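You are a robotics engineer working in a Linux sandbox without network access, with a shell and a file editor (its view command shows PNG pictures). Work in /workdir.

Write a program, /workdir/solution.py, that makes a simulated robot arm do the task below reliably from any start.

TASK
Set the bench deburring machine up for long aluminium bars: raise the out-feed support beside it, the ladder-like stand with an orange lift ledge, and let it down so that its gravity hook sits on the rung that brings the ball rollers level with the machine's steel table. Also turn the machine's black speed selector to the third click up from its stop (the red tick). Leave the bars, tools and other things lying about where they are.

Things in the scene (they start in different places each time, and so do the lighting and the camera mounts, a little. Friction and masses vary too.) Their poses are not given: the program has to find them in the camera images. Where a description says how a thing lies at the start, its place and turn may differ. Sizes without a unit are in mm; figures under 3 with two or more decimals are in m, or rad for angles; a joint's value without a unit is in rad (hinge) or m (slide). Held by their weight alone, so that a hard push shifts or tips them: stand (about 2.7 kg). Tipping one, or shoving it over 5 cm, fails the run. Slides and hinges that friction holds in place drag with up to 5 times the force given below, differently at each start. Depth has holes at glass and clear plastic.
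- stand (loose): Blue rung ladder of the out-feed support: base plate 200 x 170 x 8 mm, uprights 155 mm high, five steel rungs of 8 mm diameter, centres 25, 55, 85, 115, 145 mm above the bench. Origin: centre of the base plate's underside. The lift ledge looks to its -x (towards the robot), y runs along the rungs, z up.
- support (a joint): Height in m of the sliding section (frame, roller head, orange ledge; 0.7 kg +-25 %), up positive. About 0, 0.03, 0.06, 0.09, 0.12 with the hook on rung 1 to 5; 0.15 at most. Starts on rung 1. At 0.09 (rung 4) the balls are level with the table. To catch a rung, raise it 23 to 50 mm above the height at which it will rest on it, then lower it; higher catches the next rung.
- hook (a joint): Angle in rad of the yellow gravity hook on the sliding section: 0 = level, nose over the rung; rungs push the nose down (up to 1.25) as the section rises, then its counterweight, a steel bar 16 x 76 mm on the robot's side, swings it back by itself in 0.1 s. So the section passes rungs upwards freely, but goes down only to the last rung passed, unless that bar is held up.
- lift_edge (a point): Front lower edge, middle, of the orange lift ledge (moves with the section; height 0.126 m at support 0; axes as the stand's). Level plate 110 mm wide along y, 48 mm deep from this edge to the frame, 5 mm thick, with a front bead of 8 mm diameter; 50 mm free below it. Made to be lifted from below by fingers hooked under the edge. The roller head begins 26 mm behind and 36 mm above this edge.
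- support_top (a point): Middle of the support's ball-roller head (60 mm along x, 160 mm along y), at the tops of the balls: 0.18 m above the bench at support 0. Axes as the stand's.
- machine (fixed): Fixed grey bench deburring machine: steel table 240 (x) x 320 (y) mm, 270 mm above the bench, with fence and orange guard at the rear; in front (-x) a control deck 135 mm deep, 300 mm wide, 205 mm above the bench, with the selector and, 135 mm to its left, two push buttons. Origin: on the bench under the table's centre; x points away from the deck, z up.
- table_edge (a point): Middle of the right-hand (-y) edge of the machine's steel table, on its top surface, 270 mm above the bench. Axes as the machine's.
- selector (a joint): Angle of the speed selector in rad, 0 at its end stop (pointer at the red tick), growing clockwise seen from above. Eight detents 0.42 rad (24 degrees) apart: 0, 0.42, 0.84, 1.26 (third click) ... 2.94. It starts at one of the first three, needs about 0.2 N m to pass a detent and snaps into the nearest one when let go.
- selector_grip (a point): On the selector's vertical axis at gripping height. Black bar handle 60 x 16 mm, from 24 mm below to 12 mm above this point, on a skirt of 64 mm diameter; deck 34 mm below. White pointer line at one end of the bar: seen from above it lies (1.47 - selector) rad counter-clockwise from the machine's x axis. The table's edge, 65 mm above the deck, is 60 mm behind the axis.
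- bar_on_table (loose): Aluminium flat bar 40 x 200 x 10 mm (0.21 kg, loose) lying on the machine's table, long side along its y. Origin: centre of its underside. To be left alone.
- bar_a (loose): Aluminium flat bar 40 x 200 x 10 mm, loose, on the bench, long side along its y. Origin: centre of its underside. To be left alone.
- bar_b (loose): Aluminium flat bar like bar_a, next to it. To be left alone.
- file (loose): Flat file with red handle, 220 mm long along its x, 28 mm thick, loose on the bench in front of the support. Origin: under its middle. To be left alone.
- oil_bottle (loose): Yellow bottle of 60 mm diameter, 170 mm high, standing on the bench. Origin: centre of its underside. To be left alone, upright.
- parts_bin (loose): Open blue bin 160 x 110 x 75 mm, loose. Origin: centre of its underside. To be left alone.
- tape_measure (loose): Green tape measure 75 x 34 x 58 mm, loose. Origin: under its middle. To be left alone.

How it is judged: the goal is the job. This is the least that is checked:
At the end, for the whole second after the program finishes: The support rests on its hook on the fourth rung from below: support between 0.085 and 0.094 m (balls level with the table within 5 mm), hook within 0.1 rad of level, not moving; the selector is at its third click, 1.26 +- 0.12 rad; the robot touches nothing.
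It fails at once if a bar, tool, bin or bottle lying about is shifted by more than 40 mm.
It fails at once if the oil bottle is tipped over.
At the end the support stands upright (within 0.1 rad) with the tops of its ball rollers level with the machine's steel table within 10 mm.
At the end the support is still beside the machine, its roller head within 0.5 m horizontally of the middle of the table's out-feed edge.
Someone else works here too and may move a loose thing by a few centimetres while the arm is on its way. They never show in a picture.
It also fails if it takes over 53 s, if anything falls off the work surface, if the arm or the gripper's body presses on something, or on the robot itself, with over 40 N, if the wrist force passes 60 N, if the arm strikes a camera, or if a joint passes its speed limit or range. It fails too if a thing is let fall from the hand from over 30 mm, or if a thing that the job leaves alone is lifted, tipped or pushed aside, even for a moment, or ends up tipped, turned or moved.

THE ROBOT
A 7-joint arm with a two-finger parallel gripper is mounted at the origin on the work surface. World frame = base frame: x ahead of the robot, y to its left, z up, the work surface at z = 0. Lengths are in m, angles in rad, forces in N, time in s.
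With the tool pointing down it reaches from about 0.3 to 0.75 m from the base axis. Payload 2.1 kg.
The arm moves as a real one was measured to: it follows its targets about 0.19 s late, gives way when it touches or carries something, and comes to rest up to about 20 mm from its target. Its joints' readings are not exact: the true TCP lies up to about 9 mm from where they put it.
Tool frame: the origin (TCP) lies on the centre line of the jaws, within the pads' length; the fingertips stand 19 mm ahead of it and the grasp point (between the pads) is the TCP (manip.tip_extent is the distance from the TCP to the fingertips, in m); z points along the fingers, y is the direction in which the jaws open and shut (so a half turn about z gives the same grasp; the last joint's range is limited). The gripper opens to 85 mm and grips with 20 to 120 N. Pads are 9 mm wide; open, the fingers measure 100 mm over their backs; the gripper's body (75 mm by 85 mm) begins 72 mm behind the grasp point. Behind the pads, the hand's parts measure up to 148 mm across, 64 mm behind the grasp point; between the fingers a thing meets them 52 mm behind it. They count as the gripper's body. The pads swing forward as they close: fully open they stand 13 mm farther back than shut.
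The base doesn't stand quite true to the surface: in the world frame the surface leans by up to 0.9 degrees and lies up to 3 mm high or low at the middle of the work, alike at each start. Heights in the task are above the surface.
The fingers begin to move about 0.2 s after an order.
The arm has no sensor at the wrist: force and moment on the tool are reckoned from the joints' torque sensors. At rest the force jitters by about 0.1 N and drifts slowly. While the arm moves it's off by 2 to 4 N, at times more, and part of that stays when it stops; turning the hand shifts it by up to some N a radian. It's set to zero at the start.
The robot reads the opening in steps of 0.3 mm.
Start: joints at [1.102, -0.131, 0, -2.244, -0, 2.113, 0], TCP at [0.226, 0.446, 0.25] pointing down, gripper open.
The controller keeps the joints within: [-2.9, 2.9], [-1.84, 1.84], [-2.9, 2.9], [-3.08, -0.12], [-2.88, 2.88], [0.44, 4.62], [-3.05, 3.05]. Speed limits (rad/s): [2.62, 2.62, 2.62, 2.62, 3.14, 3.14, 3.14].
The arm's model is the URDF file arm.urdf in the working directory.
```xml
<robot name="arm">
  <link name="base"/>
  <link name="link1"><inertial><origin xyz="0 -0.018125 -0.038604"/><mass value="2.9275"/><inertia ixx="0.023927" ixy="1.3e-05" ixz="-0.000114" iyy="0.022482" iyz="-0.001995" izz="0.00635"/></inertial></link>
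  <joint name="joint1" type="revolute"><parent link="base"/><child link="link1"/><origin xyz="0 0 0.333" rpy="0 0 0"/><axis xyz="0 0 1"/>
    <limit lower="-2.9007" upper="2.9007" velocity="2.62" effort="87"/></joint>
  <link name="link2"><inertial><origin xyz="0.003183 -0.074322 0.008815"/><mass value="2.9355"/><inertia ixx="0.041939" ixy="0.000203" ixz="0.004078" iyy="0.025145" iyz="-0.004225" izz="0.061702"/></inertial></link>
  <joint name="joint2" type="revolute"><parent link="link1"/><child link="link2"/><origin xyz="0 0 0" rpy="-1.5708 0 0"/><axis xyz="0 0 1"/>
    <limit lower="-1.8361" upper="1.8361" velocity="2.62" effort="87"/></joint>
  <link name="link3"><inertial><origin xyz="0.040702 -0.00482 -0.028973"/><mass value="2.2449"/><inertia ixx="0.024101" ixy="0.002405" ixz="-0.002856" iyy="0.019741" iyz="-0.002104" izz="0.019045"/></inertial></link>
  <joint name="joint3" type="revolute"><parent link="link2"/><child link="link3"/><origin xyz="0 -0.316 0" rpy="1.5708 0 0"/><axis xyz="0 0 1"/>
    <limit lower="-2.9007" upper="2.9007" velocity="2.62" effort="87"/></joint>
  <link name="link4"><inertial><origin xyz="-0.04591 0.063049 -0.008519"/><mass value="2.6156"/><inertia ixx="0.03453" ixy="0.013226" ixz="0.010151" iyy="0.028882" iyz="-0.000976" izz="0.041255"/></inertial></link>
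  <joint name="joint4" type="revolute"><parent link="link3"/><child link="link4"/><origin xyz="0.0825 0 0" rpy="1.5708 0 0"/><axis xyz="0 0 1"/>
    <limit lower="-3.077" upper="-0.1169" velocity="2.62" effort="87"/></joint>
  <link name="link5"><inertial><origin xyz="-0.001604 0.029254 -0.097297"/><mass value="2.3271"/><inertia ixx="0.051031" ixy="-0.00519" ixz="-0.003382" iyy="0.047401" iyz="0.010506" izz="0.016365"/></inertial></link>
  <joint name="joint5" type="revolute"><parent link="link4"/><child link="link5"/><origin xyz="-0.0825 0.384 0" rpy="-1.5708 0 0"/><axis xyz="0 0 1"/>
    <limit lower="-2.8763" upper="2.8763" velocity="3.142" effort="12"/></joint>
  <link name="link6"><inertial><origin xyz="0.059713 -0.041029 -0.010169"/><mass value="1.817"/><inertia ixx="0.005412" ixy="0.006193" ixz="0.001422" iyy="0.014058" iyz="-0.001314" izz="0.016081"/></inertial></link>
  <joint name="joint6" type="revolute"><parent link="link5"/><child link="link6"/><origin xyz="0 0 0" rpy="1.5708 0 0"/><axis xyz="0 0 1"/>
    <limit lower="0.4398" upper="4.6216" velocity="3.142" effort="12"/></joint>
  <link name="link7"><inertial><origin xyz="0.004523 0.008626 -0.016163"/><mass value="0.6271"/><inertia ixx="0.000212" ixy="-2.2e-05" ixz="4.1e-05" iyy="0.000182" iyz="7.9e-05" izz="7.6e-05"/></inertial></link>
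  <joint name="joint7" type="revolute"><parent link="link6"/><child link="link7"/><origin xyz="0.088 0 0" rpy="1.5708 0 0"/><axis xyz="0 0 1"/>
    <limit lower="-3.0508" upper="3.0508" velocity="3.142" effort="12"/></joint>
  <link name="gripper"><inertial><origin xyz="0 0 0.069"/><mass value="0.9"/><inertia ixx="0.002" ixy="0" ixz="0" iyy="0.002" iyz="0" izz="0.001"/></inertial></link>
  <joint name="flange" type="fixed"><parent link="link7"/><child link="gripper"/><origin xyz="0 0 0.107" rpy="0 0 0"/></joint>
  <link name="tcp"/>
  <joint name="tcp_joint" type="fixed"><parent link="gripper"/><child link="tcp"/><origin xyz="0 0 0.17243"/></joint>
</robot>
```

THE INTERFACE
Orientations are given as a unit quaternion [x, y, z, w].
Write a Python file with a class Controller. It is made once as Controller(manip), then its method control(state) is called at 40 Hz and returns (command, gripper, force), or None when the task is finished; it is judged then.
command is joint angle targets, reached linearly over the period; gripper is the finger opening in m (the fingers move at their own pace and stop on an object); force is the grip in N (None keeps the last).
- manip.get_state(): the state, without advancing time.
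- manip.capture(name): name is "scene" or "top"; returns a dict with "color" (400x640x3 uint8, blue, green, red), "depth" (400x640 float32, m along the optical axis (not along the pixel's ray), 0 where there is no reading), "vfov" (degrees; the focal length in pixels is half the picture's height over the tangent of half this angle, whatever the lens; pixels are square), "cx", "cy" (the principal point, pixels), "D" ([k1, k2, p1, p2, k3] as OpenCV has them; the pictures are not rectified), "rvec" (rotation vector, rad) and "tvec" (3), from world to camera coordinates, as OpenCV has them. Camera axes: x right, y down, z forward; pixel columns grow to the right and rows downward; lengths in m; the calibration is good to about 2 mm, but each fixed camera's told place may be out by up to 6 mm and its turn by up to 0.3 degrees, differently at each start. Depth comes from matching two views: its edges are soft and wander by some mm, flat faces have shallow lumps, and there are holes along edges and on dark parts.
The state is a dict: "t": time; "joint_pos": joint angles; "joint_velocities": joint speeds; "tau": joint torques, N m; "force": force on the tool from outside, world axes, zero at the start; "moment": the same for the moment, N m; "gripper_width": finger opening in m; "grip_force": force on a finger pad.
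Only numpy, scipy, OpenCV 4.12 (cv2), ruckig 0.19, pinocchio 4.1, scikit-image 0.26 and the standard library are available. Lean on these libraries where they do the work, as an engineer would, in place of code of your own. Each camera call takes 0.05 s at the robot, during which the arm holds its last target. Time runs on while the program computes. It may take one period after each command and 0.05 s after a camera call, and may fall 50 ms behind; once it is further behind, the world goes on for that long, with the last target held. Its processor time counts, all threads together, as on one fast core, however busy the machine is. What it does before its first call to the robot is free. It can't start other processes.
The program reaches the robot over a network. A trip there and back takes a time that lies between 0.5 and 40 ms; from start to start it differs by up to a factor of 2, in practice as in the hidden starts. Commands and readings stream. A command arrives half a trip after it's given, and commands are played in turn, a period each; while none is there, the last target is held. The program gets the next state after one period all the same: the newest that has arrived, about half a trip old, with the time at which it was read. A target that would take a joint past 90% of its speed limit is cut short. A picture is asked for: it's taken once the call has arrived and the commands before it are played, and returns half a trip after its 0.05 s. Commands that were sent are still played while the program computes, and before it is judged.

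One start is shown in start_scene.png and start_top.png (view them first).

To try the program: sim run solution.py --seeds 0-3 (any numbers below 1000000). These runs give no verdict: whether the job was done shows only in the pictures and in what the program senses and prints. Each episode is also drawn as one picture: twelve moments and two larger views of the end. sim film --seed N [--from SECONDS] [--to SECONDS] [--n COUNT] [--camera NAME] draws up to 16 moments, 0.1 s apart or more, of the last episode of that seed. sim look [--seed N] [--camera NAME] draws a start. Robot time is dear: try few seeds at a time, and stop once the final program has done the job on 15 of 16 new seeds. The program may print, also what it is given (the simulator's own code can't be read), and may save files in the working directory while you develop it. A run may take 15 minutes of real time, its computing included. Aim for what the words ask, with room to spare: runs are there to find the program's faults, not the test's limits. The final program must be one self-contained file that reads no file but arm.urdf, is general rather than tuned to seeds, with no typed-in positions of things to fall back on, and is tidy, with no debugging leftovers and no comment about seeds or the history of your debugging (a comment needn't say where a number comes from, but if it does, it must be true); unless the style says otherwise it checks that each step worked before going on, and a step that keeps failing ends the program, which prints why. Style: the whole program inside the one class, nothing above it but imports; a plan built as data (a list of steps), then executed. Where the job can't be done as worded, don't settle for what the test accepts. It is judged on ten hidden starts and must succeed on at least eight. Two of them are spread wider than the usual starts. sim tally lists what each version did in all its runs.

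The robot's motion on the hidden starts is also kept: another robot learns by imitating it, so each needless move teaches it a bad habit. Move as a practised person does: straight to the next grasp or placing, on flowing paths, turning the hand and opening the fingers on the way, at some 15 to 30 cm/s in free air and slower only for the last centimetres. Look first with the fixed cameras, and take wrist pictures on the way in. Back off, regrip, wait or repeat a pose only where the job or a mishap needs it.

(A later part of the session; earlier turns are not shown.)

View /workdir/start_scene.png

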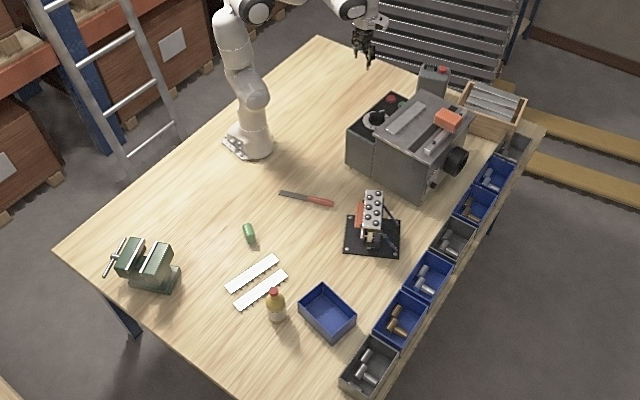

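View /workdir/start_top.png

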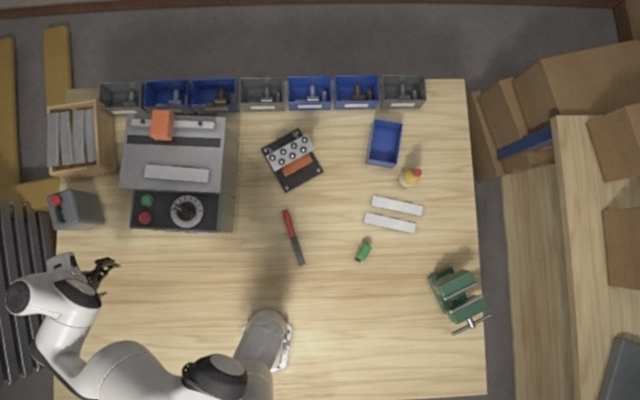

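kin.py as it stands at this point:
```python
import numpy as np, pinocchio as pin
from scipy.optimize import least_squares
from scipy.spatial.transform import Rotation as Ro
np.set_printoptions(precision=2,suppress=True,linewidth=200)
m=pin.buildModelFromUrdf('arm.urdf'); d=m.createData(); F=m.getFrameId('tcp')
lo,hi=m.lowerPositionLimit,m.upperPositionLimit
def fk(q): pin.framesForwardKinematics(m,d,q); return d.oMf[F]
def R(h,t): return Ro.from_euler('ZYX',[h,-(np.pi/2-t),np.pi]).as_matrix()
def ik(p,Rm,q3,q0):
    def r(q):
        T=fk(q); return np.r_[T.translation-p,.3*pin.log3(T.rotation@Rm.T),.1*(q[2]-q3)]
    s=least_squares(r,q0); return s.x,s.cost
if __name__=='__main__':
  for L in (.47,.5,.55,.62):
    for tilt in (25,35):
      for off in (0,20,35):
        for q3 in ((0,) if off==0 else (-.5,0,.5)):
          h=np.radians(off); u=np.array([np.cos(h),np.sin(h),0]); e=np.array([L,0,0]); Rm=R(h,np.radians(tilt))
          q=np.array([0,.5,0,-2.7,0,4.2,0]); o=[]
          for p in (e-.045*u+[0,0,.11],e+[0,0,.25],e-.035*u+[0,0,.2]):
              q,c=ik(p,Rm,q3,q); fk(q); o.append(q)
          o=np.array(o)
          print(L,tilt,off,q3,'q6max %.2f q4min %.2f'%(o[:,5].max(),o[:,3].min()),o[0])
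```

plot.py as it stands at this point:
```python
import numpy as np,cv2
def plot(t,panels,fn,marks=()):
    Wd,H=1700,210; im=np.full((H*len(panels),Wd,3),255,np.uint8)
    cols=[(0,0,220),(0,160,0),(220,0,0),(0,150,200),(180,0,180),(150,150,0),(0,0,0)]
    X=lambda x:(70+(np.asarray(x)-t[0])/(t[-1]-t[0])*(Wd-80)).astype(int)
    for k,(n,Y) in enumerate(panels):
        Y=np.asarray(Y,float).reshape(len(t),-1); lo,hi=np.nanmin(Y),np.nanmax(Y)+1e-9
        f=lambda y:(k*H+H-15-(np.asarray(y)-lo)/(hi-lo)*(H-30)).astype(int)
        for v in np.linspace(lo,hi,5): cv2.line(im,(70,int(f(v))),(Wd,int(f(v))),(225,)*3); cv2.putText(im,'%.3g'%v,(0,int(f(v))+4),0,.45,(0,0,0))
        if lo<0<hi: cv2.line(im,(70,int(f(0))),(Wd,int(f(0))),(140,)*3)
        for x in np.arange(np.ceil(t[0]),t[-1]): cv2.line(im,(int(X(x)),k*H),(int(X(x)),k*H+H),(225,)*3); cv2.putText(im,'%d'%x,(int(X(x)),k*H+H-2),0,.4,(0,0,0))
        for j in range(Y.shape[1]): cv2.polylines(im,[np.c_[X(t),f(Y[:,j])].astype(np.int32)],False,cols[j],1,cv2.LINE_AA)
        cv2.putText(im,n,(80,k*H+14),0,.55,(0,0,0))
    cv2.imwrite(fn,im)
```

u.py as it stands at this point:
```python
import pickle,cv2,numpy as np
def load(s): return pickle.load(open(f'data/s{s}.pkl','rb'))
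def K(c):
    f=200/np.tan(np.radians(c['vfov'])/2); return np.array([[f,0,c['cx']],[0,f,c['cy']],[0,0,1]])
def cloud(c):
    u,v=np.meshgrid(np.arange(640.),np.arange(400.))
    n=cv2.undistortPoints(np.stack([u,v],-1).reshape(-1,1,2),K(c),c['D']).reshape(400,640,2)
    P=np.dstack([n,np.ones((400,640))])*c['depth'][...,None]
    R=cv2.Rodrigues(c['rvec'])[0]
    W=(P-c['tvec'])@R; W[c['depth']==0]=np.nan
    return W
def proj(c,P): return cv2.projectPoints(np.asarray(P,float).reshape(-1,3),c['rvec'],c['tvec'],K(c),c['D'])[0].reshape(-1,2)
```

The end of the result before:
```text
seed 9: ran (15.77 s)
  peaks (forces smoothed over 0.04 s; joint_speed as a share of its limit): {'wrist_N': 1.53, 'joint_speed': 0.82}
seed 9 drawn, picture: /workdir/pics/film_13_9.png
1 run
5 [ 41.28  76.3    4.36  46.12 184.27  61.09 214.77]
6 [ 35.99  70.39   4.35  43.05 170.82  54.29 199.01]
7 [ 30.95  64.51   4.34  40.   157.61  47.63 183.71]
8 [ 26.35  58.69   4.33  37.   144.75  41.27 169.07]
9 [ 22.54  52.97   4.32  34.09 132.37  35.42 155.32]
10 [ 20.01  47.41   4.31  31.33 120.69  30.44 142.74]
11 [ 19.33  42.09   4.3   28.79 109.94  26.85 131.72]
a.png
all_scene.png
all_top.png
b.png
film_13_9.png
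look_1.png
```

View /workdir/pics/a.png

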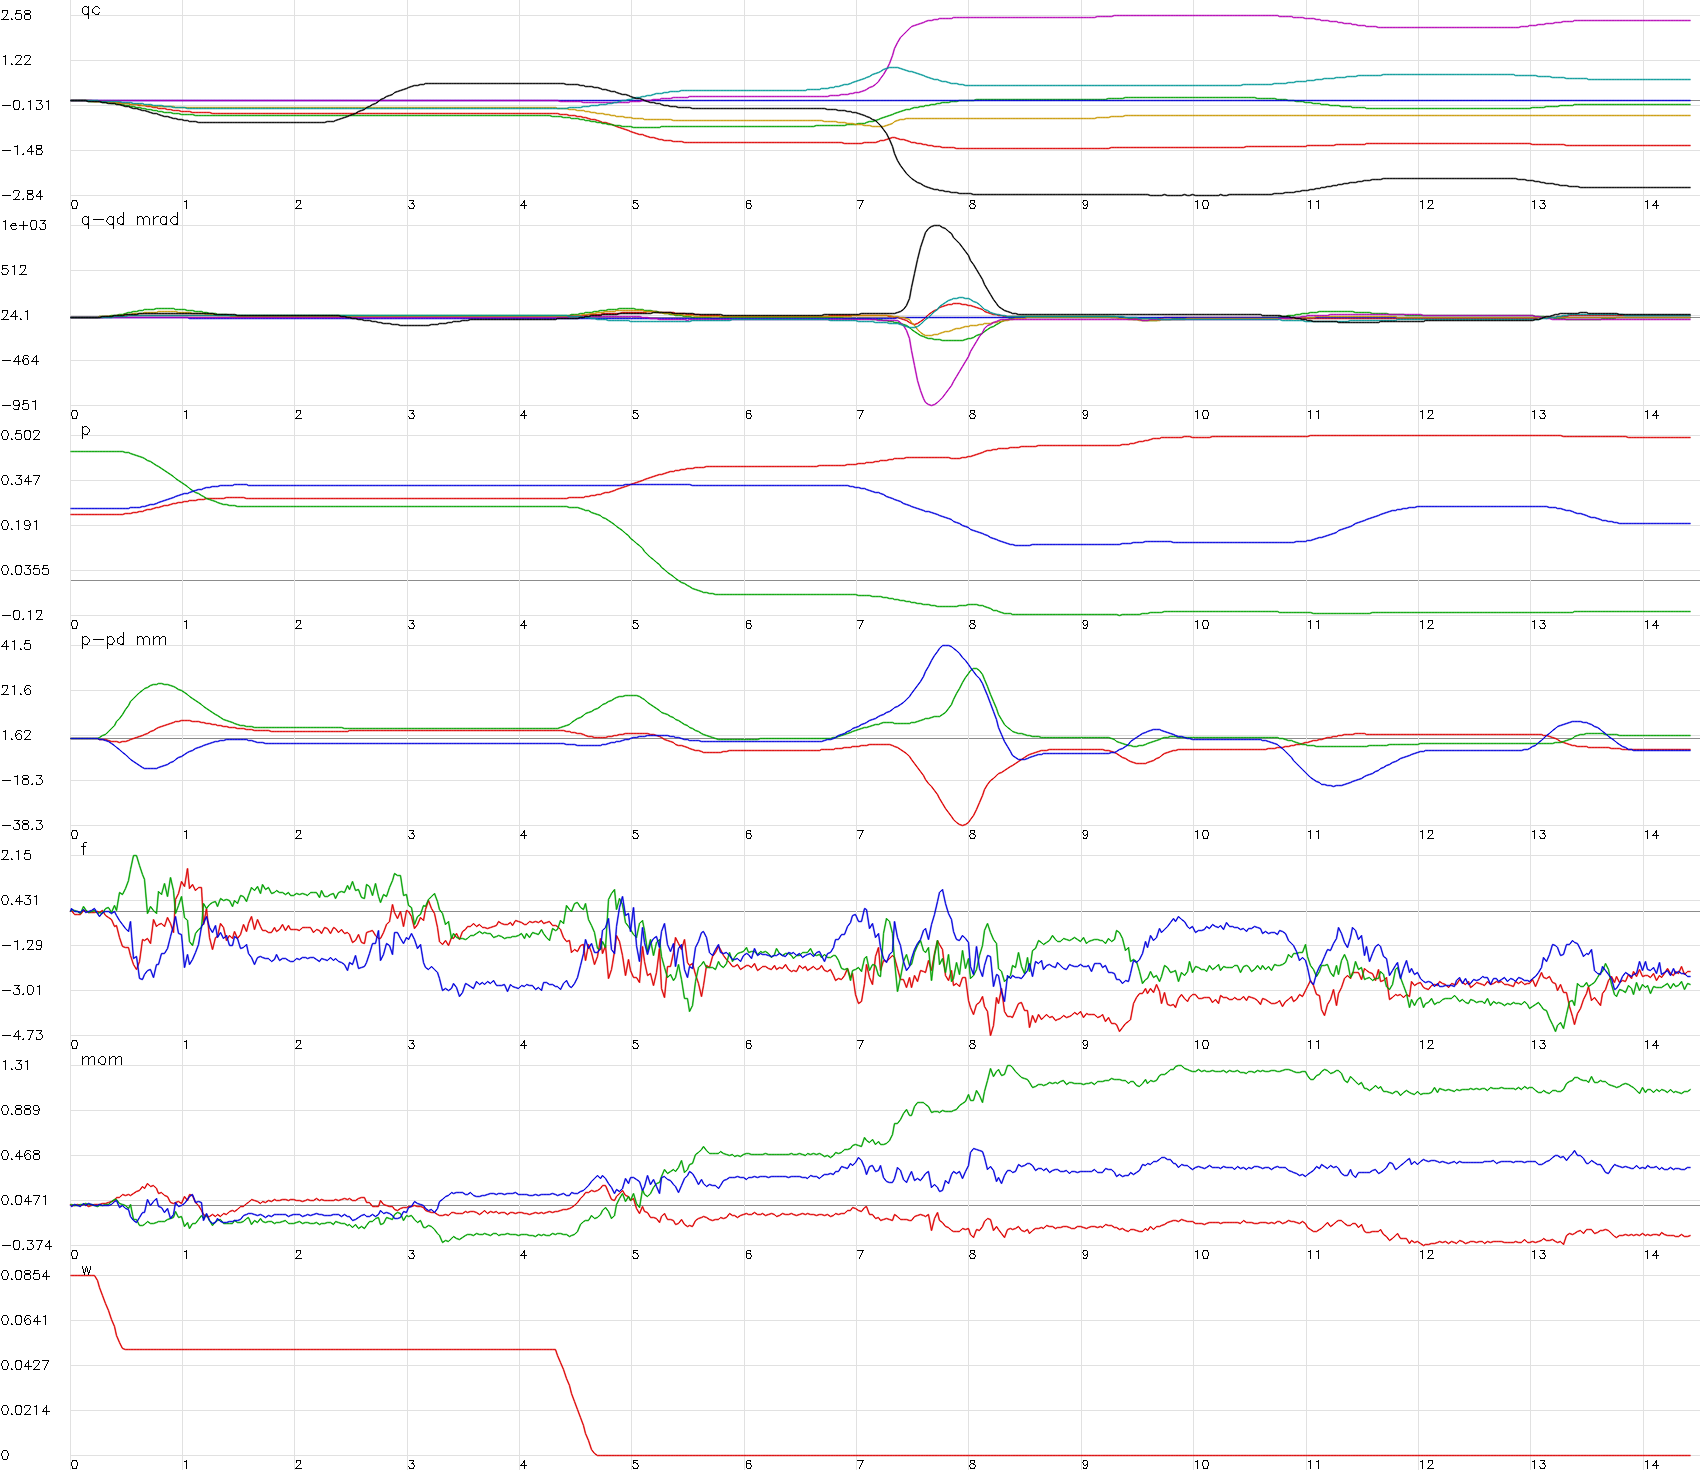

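```bash
cd /workdir; cat > v.py <<'E'
from kin import *; from plot import plot; import pickle
L=pickle.load(open('ident.pkl','rb')); t=np.array([s['t'] for s,c in L]); q=np.array([s['joint_pos'] for s,c in L]); qc=np.array([c[0] for s,c in L]); v=np.array([s['joint_velocities'] for s,c in L])
ok=(t<7.1)|(t>8.8)
pan=[]
for j in range(7):
    e=qc[:,j]-q[:,j]; mv=ok&(abs(v[:,j])>.03); a=np.gradient(v[:,j],t)
    if mv.sum()>10:
        A=np.c_[v[:,j],np.sign(v[:,j]),np.ones(len(t)),a]; p=np.linalg.lstsq(A[mv],e[mv],rcond=None)[0]; print(j,p*1000,np.std((A@p-e)[mv])*1000)
    else: p=[.2]
    pan.append((f'j{j+1} e-Tv, v*20',np.c_[(e-p[0]*v[:,j])*1000*ok,v[:,j]*20*ok]))
plot(t,pan,'pics/a.png')
E
python3 v.py
```

View /workdir/pics/a.png

View /workdir/pics/film_13_9.png

```text
0 [216.49  13.32  -4.01  25.73] 7.32331800354101
1 [211.85  27.02 -15.88  41.55] 7.280164786734717
3 [268.4    8.69  -4.06  38.12] 15.324541544836872
4 [212.65  18.39   4.63  19.54] 9.665841113576375
5 [198.45  27.68   9.84  23.78] 6.116511965823377
6 [209.08  35.81   6.63  21.75] 7.243264047791452
```

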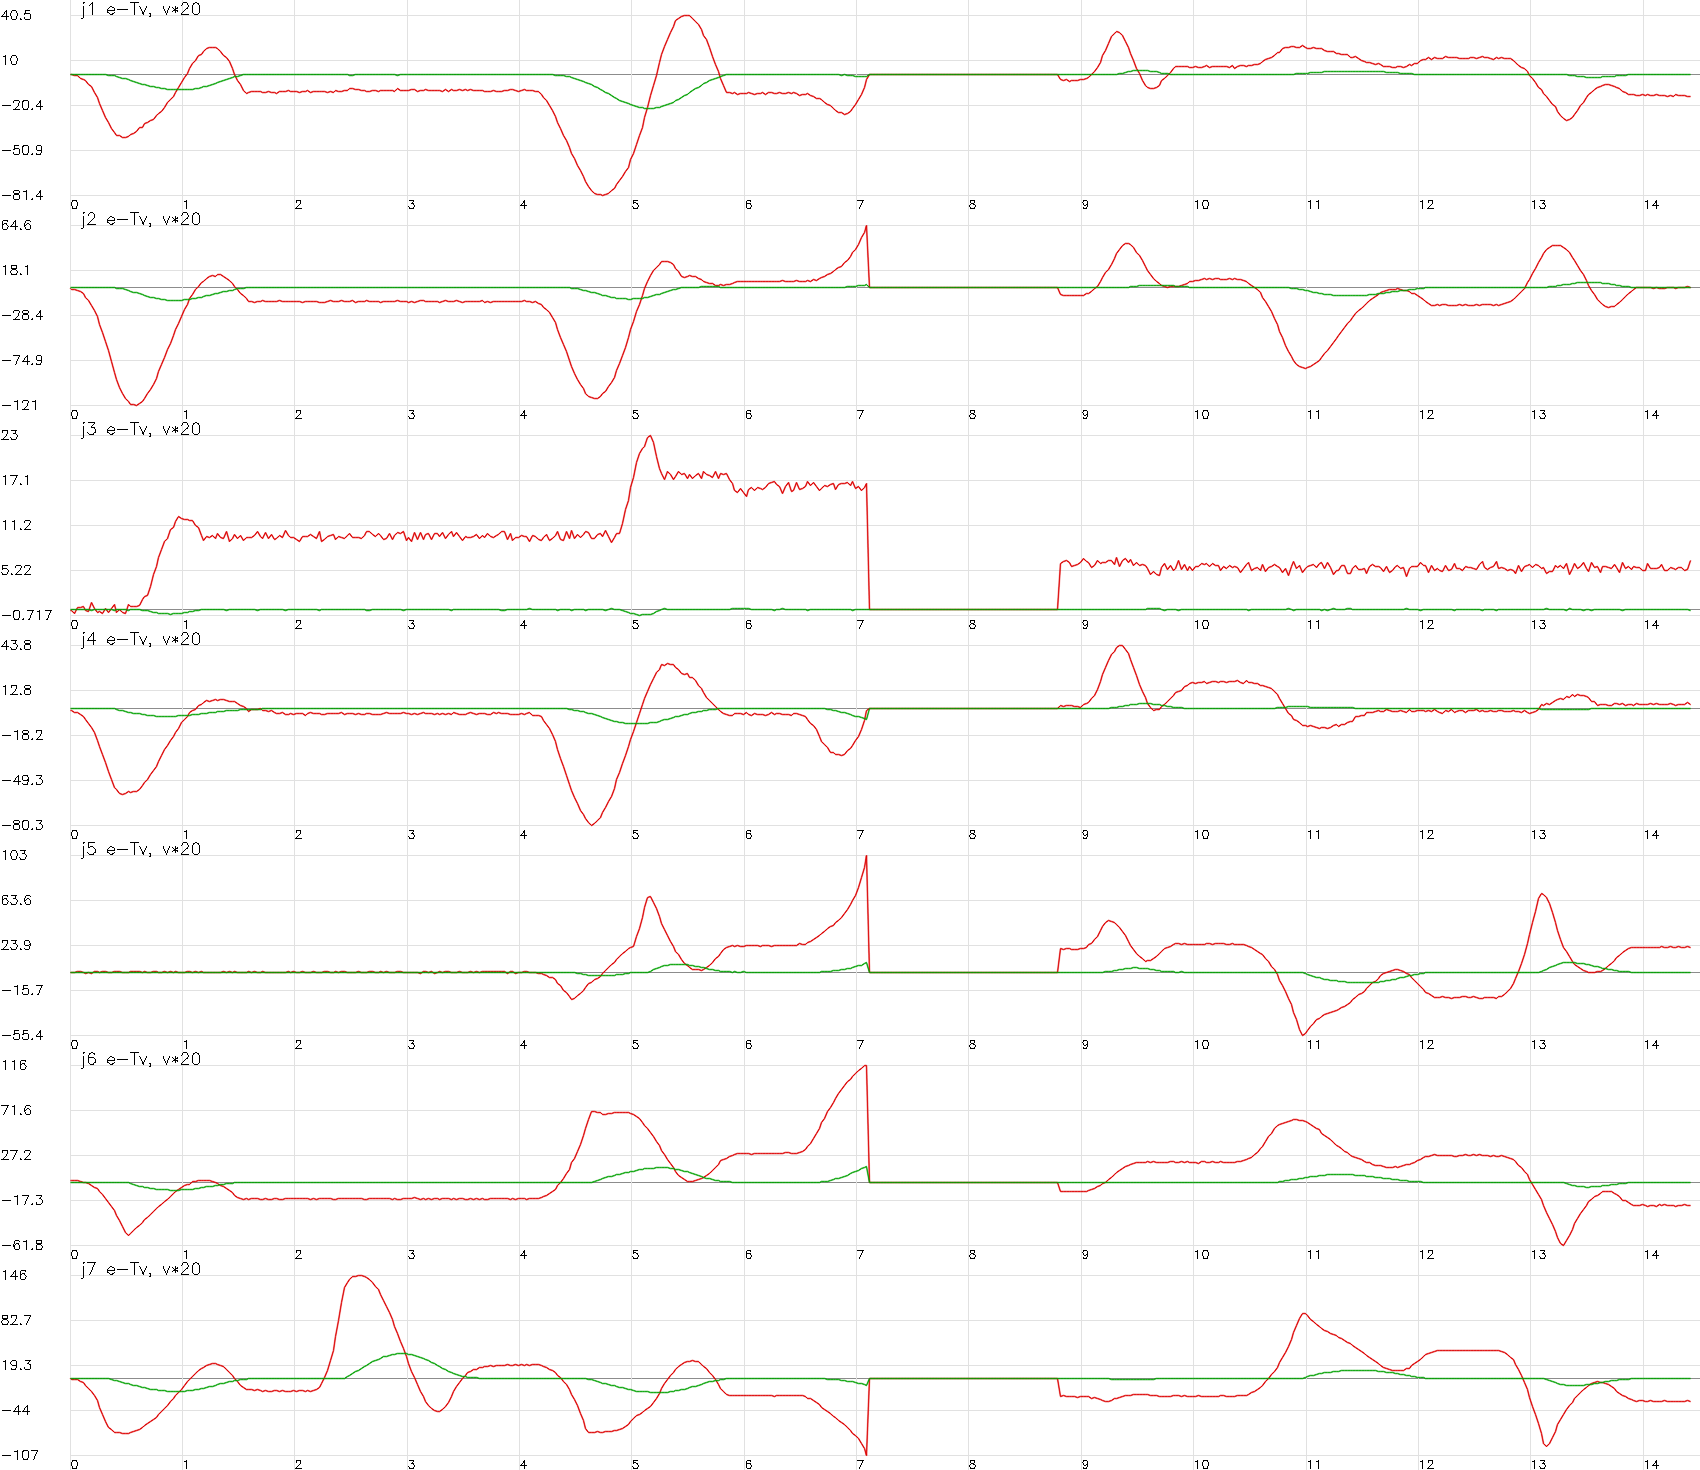

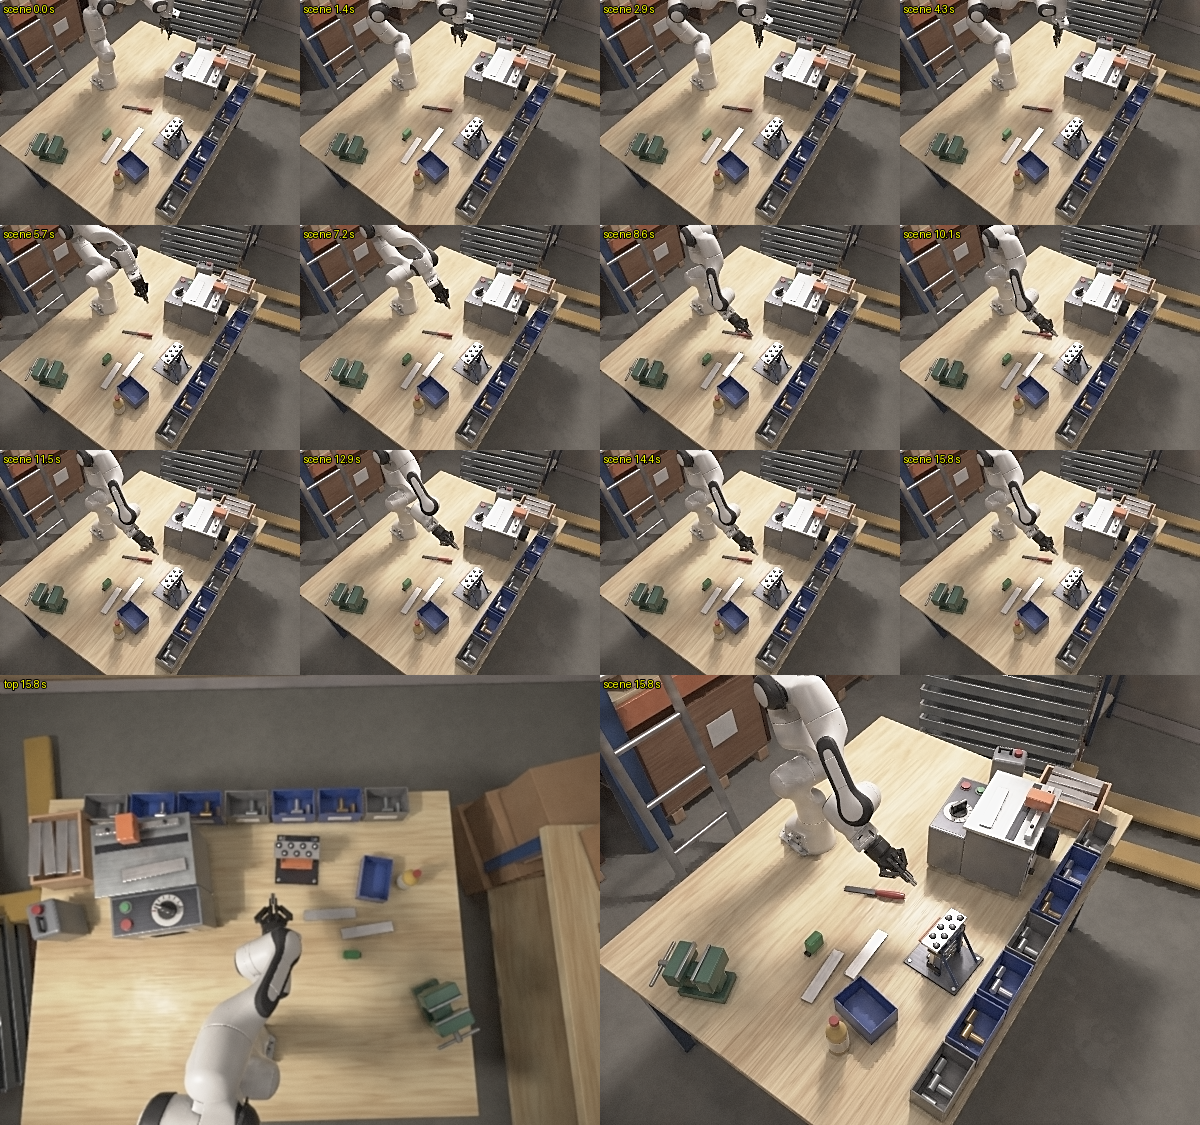

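```bash
cd /workdir; cat > solution.py <<'E'
import cv2
import numpy as np
import pinocchio as pin
from ruckig import InputParameter, OutputParameter, Result, Ruckig
from scipy.interpolate import BSpline
from scipy.ndimage import map_coordinates


class Controller:
    """Turns the deburring machine's selector to its third click, then lifts the
    out-feed support by its ledge and lets it down on the fourth rung.

    A hand pose is (x, y, z, heading, pitch): pitch 0 points the fingers down, a
    positive pitch swings them up towards the heading; the jaws stay level.
    Heights of things are above the bench. Units are m, rad, N and s.
    """

    # Machine
    TABLE_HEIGHT = 0.270
    DECK_HEIGHT = 0.205
    DIAL_FROM_TABLE = (-0.180, -0.040)
    DIAL_RADIUS = 0.054
    HANDLE_TOP = 0.251
    HANDLE_WIDTH = 0.016
    POINTER_AT_STOP = 1.47
    CLICK = 0.42
    GOAL_CLICK = 3

    # Support; a "level" is the height of its sliding section over the first rung
    HEAD_PLATE_HEIGHT = 0.171
    LEDGE_HEIGHT = 0.126
    LEDGE_FROM_HEAD = 0.056
    GOAL_LEVEL = 0.090
    CATCH_LEVELS = (0.113, 0.140)
    LIFT_LEVEL = 0.126

    # Hand
    GRIP_HEIGHT = 0.246
    OPENING = 0.052
    GRIP_FORCE = 60.0
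    STANDOFF = 0.070
    REACH_UNDER = 0.005
    DUCK_UNDER = 0.022
    LEDGE_LOAD = 3.5

    # Arm
    PERIOD = 0.025
    LAG = 0.21
    FREE_SPEED = 0.28
    NEAR_SPEED = 0.12
    JOINT_SPEED = 1.3
    JOINT_MARGIN = 0.10
    TRIM_RATE = 3.0
    TRIM_LIMIT = 0.08
    FORCE_LIMIT = 30.0
    TRIES = 3

    class Failed(Exception):
        """A step did not work; the text says why."""

    def __init__(self, manip):
        self.manip = manip
        self.model = pin.buildModelFromUrdf("arm.urdf")
        self.data = self.model.createData()
        self.tcp_frame = self.model.getFrameId("tcp")
        self.state = manip.get_state()
        self.reference = np.array(self.state["joint_pos"])
        self.history = [(self.state["t"], self.reference)]
        self.trim = np.zeros(7)
        self.trimmed_joints = np.ones(7)
        self.opening = self.state["gripper_width"]
        self.rays = self.bench = self.stand = self.posture = None
        self.retreat = []

        # name, action, check, step to go back to if it fails
        self.plan = [
            ("survey", self.survey, self.check_reach, "survey"),
            ("grip selector", self.grip_selector, self.check_grip, "survey"),
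            ("turn selector", self.turn_selector, self.check_turn, "survey"),
            ("release selector", self.release_selector, self.check_release, "release selector"),
            ("go to ledge", self.go_to_ledge, self.check_selector, "survey"),
            ("aim at ledge", self.aim_at_ledge, self.check_reach, "aim at ledge"),
            ("raise support", self.raise_support, self.check_raised, "aim at ledge"),
            ("lower support", self.lower_support, self.check_level, "aim at ledge"),
        ]
        self.commands = self.execute()

    def control(self, state):
        self.state = state
        return next(self.commands, None)

    def execute(self):
        """Runs the plan. Actions are generators of commands; checks raise Failed."""
        names = [step[0] for step in self.plan]
        failures = dict.fromkeys(names, 0)
        index = 0
        while index < len(self.plan):
            name, action, check, fallback = self.plan[index]
            try:
                yield from action()
                check()
                index += 1
            except self.Failed as reason:
                failures[name] += 1
                print(f"{name}: {reason}")
                if failures[name] == self.TRIES:
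                    print(f"Giving up: '{name}' failed {self.TRIES} times.")
                    return
                index = names.index(fallback)
        print(f"Done: selector at click {self.GOAL_CLICK}, support at {self.level * 1000:.0f} mm.")

    def require(self, condition, reason):
        if not condition:
            raise self.Failed(reason)

    # ------------------------------------------------------------------ steps

    def survey(self):
        yield from self.back_off()
        self.look()
        self.find_machine()
        self.click = self.read_selector()
        self.find_stand()

    def grip_selector(self):
        here, grip = self.hand_pose(self.reference), self.selector_pose(self.click)
        over = self.shifted(grip, up=0.075)
        rise = np.r_[0.75 * here[:2] + 0.25 * over[:2], over[2], here[3:]]
        self.opening = self.OPENING
        self.retreat = [over, self.shifted(over, ahead=-0.10, left=-0.20)]
        yield from self.move([rise, over, self.shifted(grip, up=0.04), grip], self.FREE_SPEED)
        yield from self.hold(0.1)
        self.opening = 0.0
        yield from self.hold(0.2)
        # The handle now places the hand: only the last joint goes on being corrected.
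        self.trimmed_joints = np.eye(7)[6]
        yield from self.hold(1.0, until=lambda: self.state["grip_force"] > 0.3 * self.GRIP_FORCE)

    def turn_selector(self):
        goal = self.selector_pose(self.GOAL_CLICK)
        yield from self.move([goal], self.FREE_SPEED)
        yield from self.hold(0.8, until=lambda: self.turn_error() < 0.06)

    def release_selector(self):
        self.opening = self.OPENING
        self.look()
        self.find_stand()
        self.choose_posture()
        yield from self.hold(1.0, until=self.selector_released)
        self.trimmed_joints = np.ones(7)

    def go_to_ledge(self):
        here, front = self.hand_pose(self.reference), self.ledge_poses(self.posture)["front"]
        above = self.shifted(front, up=0.10)
        above[4] -= 0.1

        def close_when_clear():
            if self.hand_pose()[2] > here[2] + 0.03:
                self.opening = 0.0

        poses = [self.shifted(here, up=0.04), self.shifted(here, up=0.08), above, front]
        self.retreat = []
        yield from self.move(poses, self.FREE_SPEED, watch=close_when_clear)
        self.look()

    def aim_at_ledge(self):
        if self.retreat:
            yield from self.back_off()
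            self.look()
        self.find_stand()

    def raise_support(self):
        """Slides the shut fingers under the ledge and lifts, measuring the stroke from
        the height at which they take up the load."""
        poses = self.ledge_poses(self.posture)
        under, top = poses["under"], poses["top"]
        stroke = self.LIFT_LEVEL - self.level
        self.retreat = [self.shifted(under), poses["front"]]
        unloaded = []
        self.contact_height = None

        def stop_height():
            height, load = self.hand_pose()[2], -self.state["force"][2]
            if self.contact_height is None:
                unloaded.append(load)
                if load - np.median(unloaded) > self.LEDGE_LOAD and height > under[2] - 0.01:
                    self.contact_height = height
                return top[2] - 0.02
            return self.contact_height + stroke

        yield from self.move([self.shifted(under, ahead=-0.035), *self.line(under, top)],
                             self.NEAR_SPEED, watch=stop_height)
        yield from self.hold(0.3)
        self.look()
        self.find_stand()

    def lower_support(self):
        here = self.hand_pose(self.reference)
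        rest = self.shifted(here, up=self.GOAL_LEVEL - self.level)
        free = self.shifted(rest, up=-0.018)
        yield from self.move([rest, free, self.shifted(free, ahead=-0.055)], self.NEAR_SPEED)
        yield from self.hold(self.LAG)
        self.look()
        self.find_stand()

    def back_off(self):
        """Leaves the selector or the ledge by the way noted on going in."""
        poses, self.retreat = self.retreat, []
        if poses:
            self.trimmed_joints = np.ones(7)
            yield from self.move(poses, self.NEAR_SPEED)
            yield from self.hold(self.LAG)

    # ----------------------------------------------------------------- checks

    def check_reach(self):
        self.choose_posture()

    def check_grip(self):
        width = self.state["gripper_width"]
        self.require(abs(width - self.HANDLE_WIDTH) < 0.008,
                     f"the fingers closed to {width * 1000:.0f} mm, not on the handle")

    def check_turn(self):
        self.check_grip()
        self.require(self.turn_error() < 0.15, "the selector did not turn far enough")

    def check_release(self):
        self.require(self.selector_released(), "the fingers did not open")

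    def check_selector(self):
        self.click = self.read_selector()
        self.require(self.click == self.GOAL_CLICK, f"the selector is at click {self.click}")

    def check_raised(self):
        low, high = self.CATCH_LEVELS
        self.require(low < self.level < high, f"the support was raised to {self.level * 1000:.0f} mm")

    def check_level(self):
        self.require(abs(self.level - self.GOAL_LEVEL) < 0.01,
                     f"the support rests at {self.level * 1000:.0f} mm")

    def turn_error(self):
        return abs(self.hand_pose()[3] - self.selector_pose(self.GOAL_CLICK)[3])

    def selector_released(self):
        return self.state["gripper_width"] > self.HANDLE_WIDTH + 0.01

    # ------------------------------------------------------------- hand poses

    @staticmethod
    def turned(yaw, x, y):
        c, s = np.cos(yaw), np.sin(yaw)
        return np.stack([c * x - s * y, s * x + c * y], axis=-1)

    def shifted(self, pose, ahead=0.0, left=0.0, up=0.0):
        return pose + np.r_[self.turned(pose[3], ahead, left), up, 0.0, 0.0]

    @staticmethod
    def line(start, end):
        """Poses close enough together to keep a move through them straight."""
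        count = int(np.linalg.norm(end[:3] - start[:3]) / 0.02) + 2
        return list(np.linspace(start, end, count))

    def selector_pose(self, click):
        heading = self.machine_yaw + self.POINTER_AT_STOP - click * self.CLICK
        return np.r_[self.on_bench(self.dial, self.GRIP_HEIGHT), heading, 0.0]

    def ledge_poses(self, posture):
        """The key poses of the lift; a posture is (heading relative to the stand, pitch)."""
        centre, yaw = self.stand
        edge = centre + self.turned(yaw, -self.LEDGE_FROM_HEAD, 0.0)
        base = np.r_[self.on_bench(edge, self.LEDGE_HEIGHT), yaw + posture[0], posture[1]]
        return {
            "front": self.shifted(base, ahead=-self.STANDOFF, up=self.level),
            "under": self.shifted(base, ahead=self.REACH_UNDER, up=self.level - self.DUCK_UNDER),
            "top": self.shifted(base, ahead=self.REACH_UNDER, up=self.LIFT_LEVEL + 0.012),
            "exit": self.shifted(base, ahead=-0.05, up=self.GOAL_LEVEL - 0.025),
        }

    def choose_posture(self):
        """Picks the flattest, squarest hand that keeps the joints off their limits."""
        postures = [np.radians([skew, pitch]) for pitch in (62, 57, 52, 47)
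                    for skew in range(-35, 36, 5)]
        postures.sort(key=lambda p: abs(p[0]) - 2.5 * p[1])
        if self.posture is not None:
            postures.insert(0, self.posture)
        low = self.model.lowerPositionLimit + self.JOINT_MARGIN
        high = self.model.upperPositionLimit - self.JOINT_MARGIN
        for posture in postures:
            solutions = map(self.inverse, self.ledge_poses(posture).values())
            if all(q is not None and np.all((low < q) & (q < high)) for q in solutions):
                self.posture = posture
                return
        raise self.Failed("the ledge is out of reach")

    # ----------------------------------------------------------------- motion

    def forward(self, q):
        pin.forwardKinematics(self.model, self.data, q)
        return pin.updateFramePlacement(self.model, self.data, self.tcp_frame)

    def hand_pose(self, q=None):
        """The hand's pose at joint angles q, by default the measured ones."""
        frame = self.forward(np.asarray(self.state["joint_pos"]) if q is None else q)
        axes = frame.rotation
        return np.r_[frame.translation, np.arctan2(axes[0, 1], -axes[1, 1]),
                     np.arctan2(axes[2, 0], -axes[2, 2])]

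    def inverse(self, pose):
        """Joint angles for a pose, with the elbow upright and the wrist unflipped, or None."""
        axes = pin.rpy.rpyToMatrix(np.pi, -pose[4], pose[3])
        bearing = np.arctan2(pose[1], pose[0])
        if pose[4] < 0.5:
            q = np.array([bearing, 0.0, 0.0, -2.1, 0.0, 2.1, bearing - pose[3]])
        else:
            skew = pose[3] - bearing
            q = np.array([bearing - skew, 0.5, 0.0, -2.6, -2.0 * skew, 4.2, 0.0])
        free = [0, 1, 3, 4, 5, 6]
        for _ in range(25):
            frame = self.forward(q)
            error = np.r_[pose[:3] - frame.translation, pin.log3(axes @ frame.rotation.T)]
            if np.abs(error).max() < 1e-4:
                return q
            jacobian = pin.computeFrameJacobian(self.model, self.data, q, self.tcp_frame,
                                                pin.LOCAL_WORLD_ALIGNED)[:, free]
            step = np.linalg.solve(jacobian.T @ jacobian + 1e-6 * np.eye(6), jacobian.T @ error)
            q[free] += step / max(1.0, np.abs(step).max() / 0.4)
        return None

    def spline(self, poses):
        """Joint samples of a smooth path from the current reference, guided by poses."""
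        points = [self.reference] + [self.inverse(pose) for pose in poses]
        self.require(all(q is not None for q in points), "a pose on the way is out of reach")
        degree = min(3, len(poses))
        inner = np.linspace(0.0, 1.0, len(points) - degree + 1)
        knots = np.r_[np.zeros(degree), inner, np.ones(degree)]
        return BSpline(knots, np.array(points), degree)(np.linspace(0.0, 1.0, 200))

    def move(self, poses, speed, watch=None):
        """Follows a spline to the last pose. watch is called each period; if it returns
        a height, the move ends where the path's final climb reaches that height."""
        path = self.spline(poses)
        places = np.array([self.forward(q).translation.copy() for q in path])
        steps = np.hypot(np.linalg.norm(np.diff(places, axis=0), axis=1) / speed,
                         np.abs(np.diff(path, axis=0)).max(axis=1) / (2 * self.JOINT_SPEED))
        steps = np.maximum(steps, np.abs(np.diff(path, axis=0)).max(axis=1) / self.JOINT_SPEED)
        progress = np.r_[0.0, np.cumsum(steps)]
        lowest = np.argmin(places[:, 2])

        timing, wanted, now = Ruckig(1, self.PERIOD), InputParameter(1), OutputParameter(1)
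        wanted.max_velocity, wanted.max_acceleration, wanted.max_jerk = [1.0], [2.8], [14.0]
        wanted.target_position = [progress[-1]]
        rest_force = np.array(self.state["force"])
        result = Result.Working
        while result == Result.Working:
            height = watch() if watch else None
            if height is not None:
                wanted.target_position = [np.interp(height, places[lowest:, 2], progress[lowest:])]
            result = timing.update(wanted, now)
            now.pass_to_input(wanted)
            self.reference = np.array([np.interp(now.new_position[0], progress, q) for q in path.T])
            yield self.command()
            self.require(np.linalg.norm(self.state["force"] - rest_force) < self.FORCE_LIMIT,
                         "the hand ran into something")

    def hold(self, duration, until=lambda: False):
        for _ in range(round(duration / self.PERIOD)):
            if until():
                return
            yield self.command()

    def command(self):
        """The reference plus a trim that takes out friction and sag, learnt by comparing
        the joints with where they were told to be one lag ago."""
        time = self.state["t"]
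        self.history = self.history[-20:] + [(time, self.reference)]
        times, references = zip(*self.history)
        due = np.array([np.interp(time - self.LAG, times, q) for q in np.transpose(references)])
        error = (due - self.state["joint_pos"]) * self.trimmed_joints
        self.trim = np.clip(self.trim + self.TRIM_RATE * self.PERIOD * error,
                            -self.TRIM_LIMIT, self.TRIM_LIMIT)
        target = np.clip(self.reference + self.trim, self.model.lowerPositionLimit + 0.03,
                         self.model.upperPositionLimit - 0.03)
        return target, self.opening, self.GRIP_FORCE

    # ------------------------------------------------------------- perception

    def look(self):
        """Takes a top picture and works out each pixel's place and height."""
        self.picture = self.manip.capture("top")
        if self.rays is None:
            self.calibrate()
        depth = self.picture["depth"]
        self.cloud = self.rays * depth[..., None] + self.camera_place
        if self.bench is None:
            self.fit_bench()
        heights = self.cloud @ np.float32([-self.bench[0], -self.bench[1], 1.0]) - self.bench[2]
        self.heights = np.where(depth > 0, heights, np.nan)

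    def calibrate(self):
        picture = self.picture
        rows, columns = picture["depth"].shape
        focal = rows / 2 / np.tan(np.radians(picture["vfov"]) / 2)
        self.lens = np.array([[focal, 0, picture["cx"]], [0, focal, picture["cy"]], [0, 0, 1]])
        pixels = np.dstack(np.meshgrid(np.arange(columns), np.arange(rows))).astype(np.float32)
        flat = cv2.undistortPoints(pixels.reshape(-1, 1, 2), self.lens, picture["D"])
        axes = cv2.Rodrigues(picture["rvec"])[0]
        rays = np.dstack([flat.reshape(rows, columns, 2), np.ones((rows, columns))]) @ axes
        self.rays = rays.astype(np.float32)
        self.camera_place = (-axes.T @ picture["tvec"]).astype(np.float32)

    def fit_bench(self):
        """Fits the plane z = a x + b y + c to the bench within the arm's reach."""
        points = self.cloud[::4, ::4].reshape(-1, 3)
        points = points[(np.abs(points[:, 2]) < 0.03) & (np.hypot(*points[:, :2].T) < 0.85)]
        self.require(len(points) > 500, "the bench is not in view")
        terms = np.c_[points[:, :2], np.ones(len(points))]
        near = np.ones(len(points), bool)
        for tolerance in (0.012, 0.006, 0.004, 0.004):
            self.bench = np.linalg.lstsq(terms[near], points[near, 2], rcond=None)[0]
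            near = np.abs(terms @ self.bench - points[:, 2]) < tolerance

    def on_bench(self, xy, height):
        z = xy @ self.bench[:2] + self.bench[2] + height
        return np.concatenate([xy, np.asarray(z)[..., None]], axis=-1)

    def sample(self, image, xy, height):
        """An image's values where it shows the places xy at a height."""
        points = self.on_bench(np.asarray(xy, float), height)
        pixels = cv2.projectPoints(points.reshape(-1, 3), self.picture["rvec"], self.picture["tvec"],
                                   self.lens, self.picture["D"])[0].reshape(-1, 2)
        values = map_coordinates(image, pixels.T[::-1], output=float, order=1, mode="nearest")
        return values.reshape(points.shape[:-1])

    def level_faces(self, height, tolerance):
        """Yields (centre, yaw, length, width, height) of each patch at about a height. The
        yaw is that of the short side, taken away from the robot."""
        mask = (np.abs(self.heights - height) < tolerance).astype(np.uint8)
        mask = cv2.morphologyEx(mask, cv2.MORPH_OPEN, np.ones((3, 3), np.uint8))
        count, labels, stats, _ = cv2.connectedComponentsWithStats(mask)
        for label in range(1, count):
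            left, top, columns, rows, area = stats[label]
            if area < 250:
                continue
            box = np.s_[top:top + rows, left:left + columns]
            inside = labels[box] == label
            centre, (width, length), angle = cv2.minAreaRect(self.cloud[box][inside][:, :2] * 1000)
            if width > length:
                width, length, angle = length, width, angle + 90
            yaw = np.radians((angle + 90) % 180 - 90)
            yield (np.array(centre) / 1000, yaw, length / 1000, width / 1000,
                   np.median(self.heights[box][inside]))

    def find_machine(self):
        """Finds the steel table by its height and size, then the dial's white rim."""
        tables = [(abs(length - 0.32) + abs(width - 0.24), centre, yaw) for centre, yaw, length, width, _
                  in self.level_faces(self.TABLE_HEIGHT + 0.004, 0.012)]
        self.require(tables and min(t[0] for t in tables) < 0.07, "the machine's table is not in view")
        _, centre, self.machine_yaw = min(tables, key=lambda table: table[0])

        grey = cv2.cvtColor(self.picture["color"], cv2.COLOR_BGR2GRAY)
        guess = centre + self.turned(self.machine_yaw, *self.DIAL_FROM_TABLE)
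        span = np.arange(-80, 81) / 1000
        grid = np.dstack(np.meshgrid(span, span))
        deck = np.log(self.sample(grey, guess + grid, self.DECK_HEIGHT) + 10).astype(np.float32)
        beyond = np.linalg.norm(grid[20:-20, 20:-20], axis=2) - self.DIAL_RADIUS
        rim = (-beyond * np.exp(-(beyond / 0.003) ** 2)).astype(np.float32)
        score = cv2.matchTemplate(deck, rim - rim.mean(), cv2.TM_CCORR)
        column, row = cv2.minMaxLoc(score)[3]
        self.require(0 < row < 40 and 0 < column < 40, "the selector's dial is not in view")
        self.dial = guess + grid[60 + row, 60 + column]

    def read_selector(self):
        """The click at which the white pointer line stands out most from the black handle."""
        grey = cv2.cvtColor(self.picture["color"], cv2.COLOR_BGR2GRAY)
        along, across = np.meshgrid(np.linspace(0.010, 0.026, 9), [-0.005, 0.0, 0.005])
        angles = np.arange(-0.2, 3.15, 0.035)
        places = [self.dial + self.turned(self.machine_yaw + self.POINTER_AT_STOP - angle, along, across)
                  for angle in angles]
        right, middle, left = self.sample(grey, places, self.HANDLE_TOP).transpose(1, 0, 2)
        contrast = (middle - np.maximum(left, right)).mean(axis=1)
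        self.require(contrast.max() > 5, "the selector's pointer is not in view")
        self.pointer = angles[np.argmax(contrast)], contrast.max()
        return round(angles[np.argmax(contrast)] / self.CLICK)

    def find_stand(self):
        """Finds the roller head: a level face of its size with the orange ledge before it."""
        colour = self.picture["color"]
        along, across = np.meshgrid([0.005, 0.010, 0.015], np.linspace(-0.045, 0.045, 13))
        found = []
        for level in np.arange(0.0, 0.151, 0.015):
            for centre, yaw, length, width, height in self.level_faces(self.HEAD_PLATE_HEIGHT + level, 0.014):
                offset = abs(height - self.HEAD_PLATE_HEIGHT - level)
                if not (0.125 < length < 0.18 and 0.04 < width < 0.08 and offset < 0.009):
                    continue
                seen = height - self.HEAD_PLATE_HEIGHT
                ledge = centre + self.turned(yaw, along - self.LEDGE_FROM_HEAD, across)
                blue, green, red = (self.sample(colour[..., i], ledge, self.LEDGE_HEIGHT + 0.005 + seen)
                                    for i in range(3))
                if np.mean((red > 1.2 * green) & (red > 1.3 * blue)) > 0.3:
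                    found.append((offset, centre, yaw, seen))
        self.require(found, "the support is not in view")
        _, centre, yaw, self.level = min(found, key=lambda head: head[0])
        self.stand = centre, yaw
E
cat > off.py <<'E'
from u import *; import time, sys
from solution import Controller
np.set_printoptions(precision=3,suppress=True,linewidth=200)
class M:
    def __init__(s,d): s.d=d
    def get_state(s): return s.d['state']
    def capture(s,n): return s.d[n][0]
def make(s):
    c=Controller(M(load(s))); c.look(); c.find_machine(); c.click=c.read_selector(); c.find_stand(); c.choose_posture(); return c
if __name__=='__main__':
  cv2.setNumThreads(1)
  for s in range(12):
    c=Controller(M(load(s))); T=[]
    for f in (c.look,c.look,c.find_machine,c.read_selector,c.find_stand,c.choose_posture):
        t=time.process_time(); f(); T.append(round((time.process_time()-t)*1000))
    print(s,T,c.dial,round(c.machine_yaw,2),np.array(c.pointer),c.stand[0],round(c.stand[1],2),round(c.level,4),np.degrees(c.posture))
E
python3 off.py
```

```text
0 [47, 5, 20, 3, 23, 2] [0.477 0.256] 0.09 [ 0.85  41.398] [ 0.605 -0.119] -0.24 0.0011 [ 0. 62.]
1 [34, 4, 15, 3, 21, 1] [0.421 0.235] 0.02 [ 0.01  29.916] [ 0.611 -0.055] -0.01 0.0001 [ 0. 62.]
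2 [38, 4, 15, 3, 23, 4] [0.454 0.277] -0.13 [ 0.92  13.785] [ 0.554 -0.199] -0.36 0.0001 [-15.  62.]
3 [44, 4, 18, 3, 22, 3] [0.406 0.237] -0.09 [ 0.08  34.157] [ 0.544 -0.224] -0.28 -0.001 [10. 62.]
4 [45, 4, 17, 3, 21, 1] [0.446 0.234] -0.07 [ 0.43  27.198] [ 0.586 -0.073] 0.35 0.0 [ 0. 62.]
5 [47, 4, 16, 3, 22, 1] [0.404 0.244] -0.13 [ 0.885 28.131] [ 0.629 -0.254] -0.51 -0.0016 [ 0. 62.]
6 [47, 4, 16, 3, 22, 2] [0.475 0.245] -0.06 [-0.06  22.045] [ 0.547 -0.14 ] -0.02 -0.0009 [ 5. 62.]
7 [46, 4, 16, 3, 21, 1] [0.428 0.244] 0.09 [ 0.43  49.662] [ 0.625 -0.046] -0.06 -0.0005 [ 0. 62.]
8 [48, 4, 17, 3, 22, 1] [0.472 0.222] -0.03 [ 0.43  38.609] [ 0.581 -0.178] -0.05 -0.0005 [ 0. 62.]
9 [45, 4, 16, 3, 22, 1] [0.474 0.248] 0.13 [ 0.395 27.303] [ 0.678 -0.19 ] -0.05 0.0002 [ 0. 62.]
10 [46, 4, 17, 3, 21, 1] [0.449 0.176] 0.11 [ 0.85  45.107] [ 0.646 -0.235] -0.05 0.0011 [ 0. 62.]
11 [46, 4, 16, 3, 21, 1] [0.402 0.285] -0.11 [ 0.675 23.546] [ 0.662 -0.137] -0.13 -0.0006 [ 0. 62.]
```

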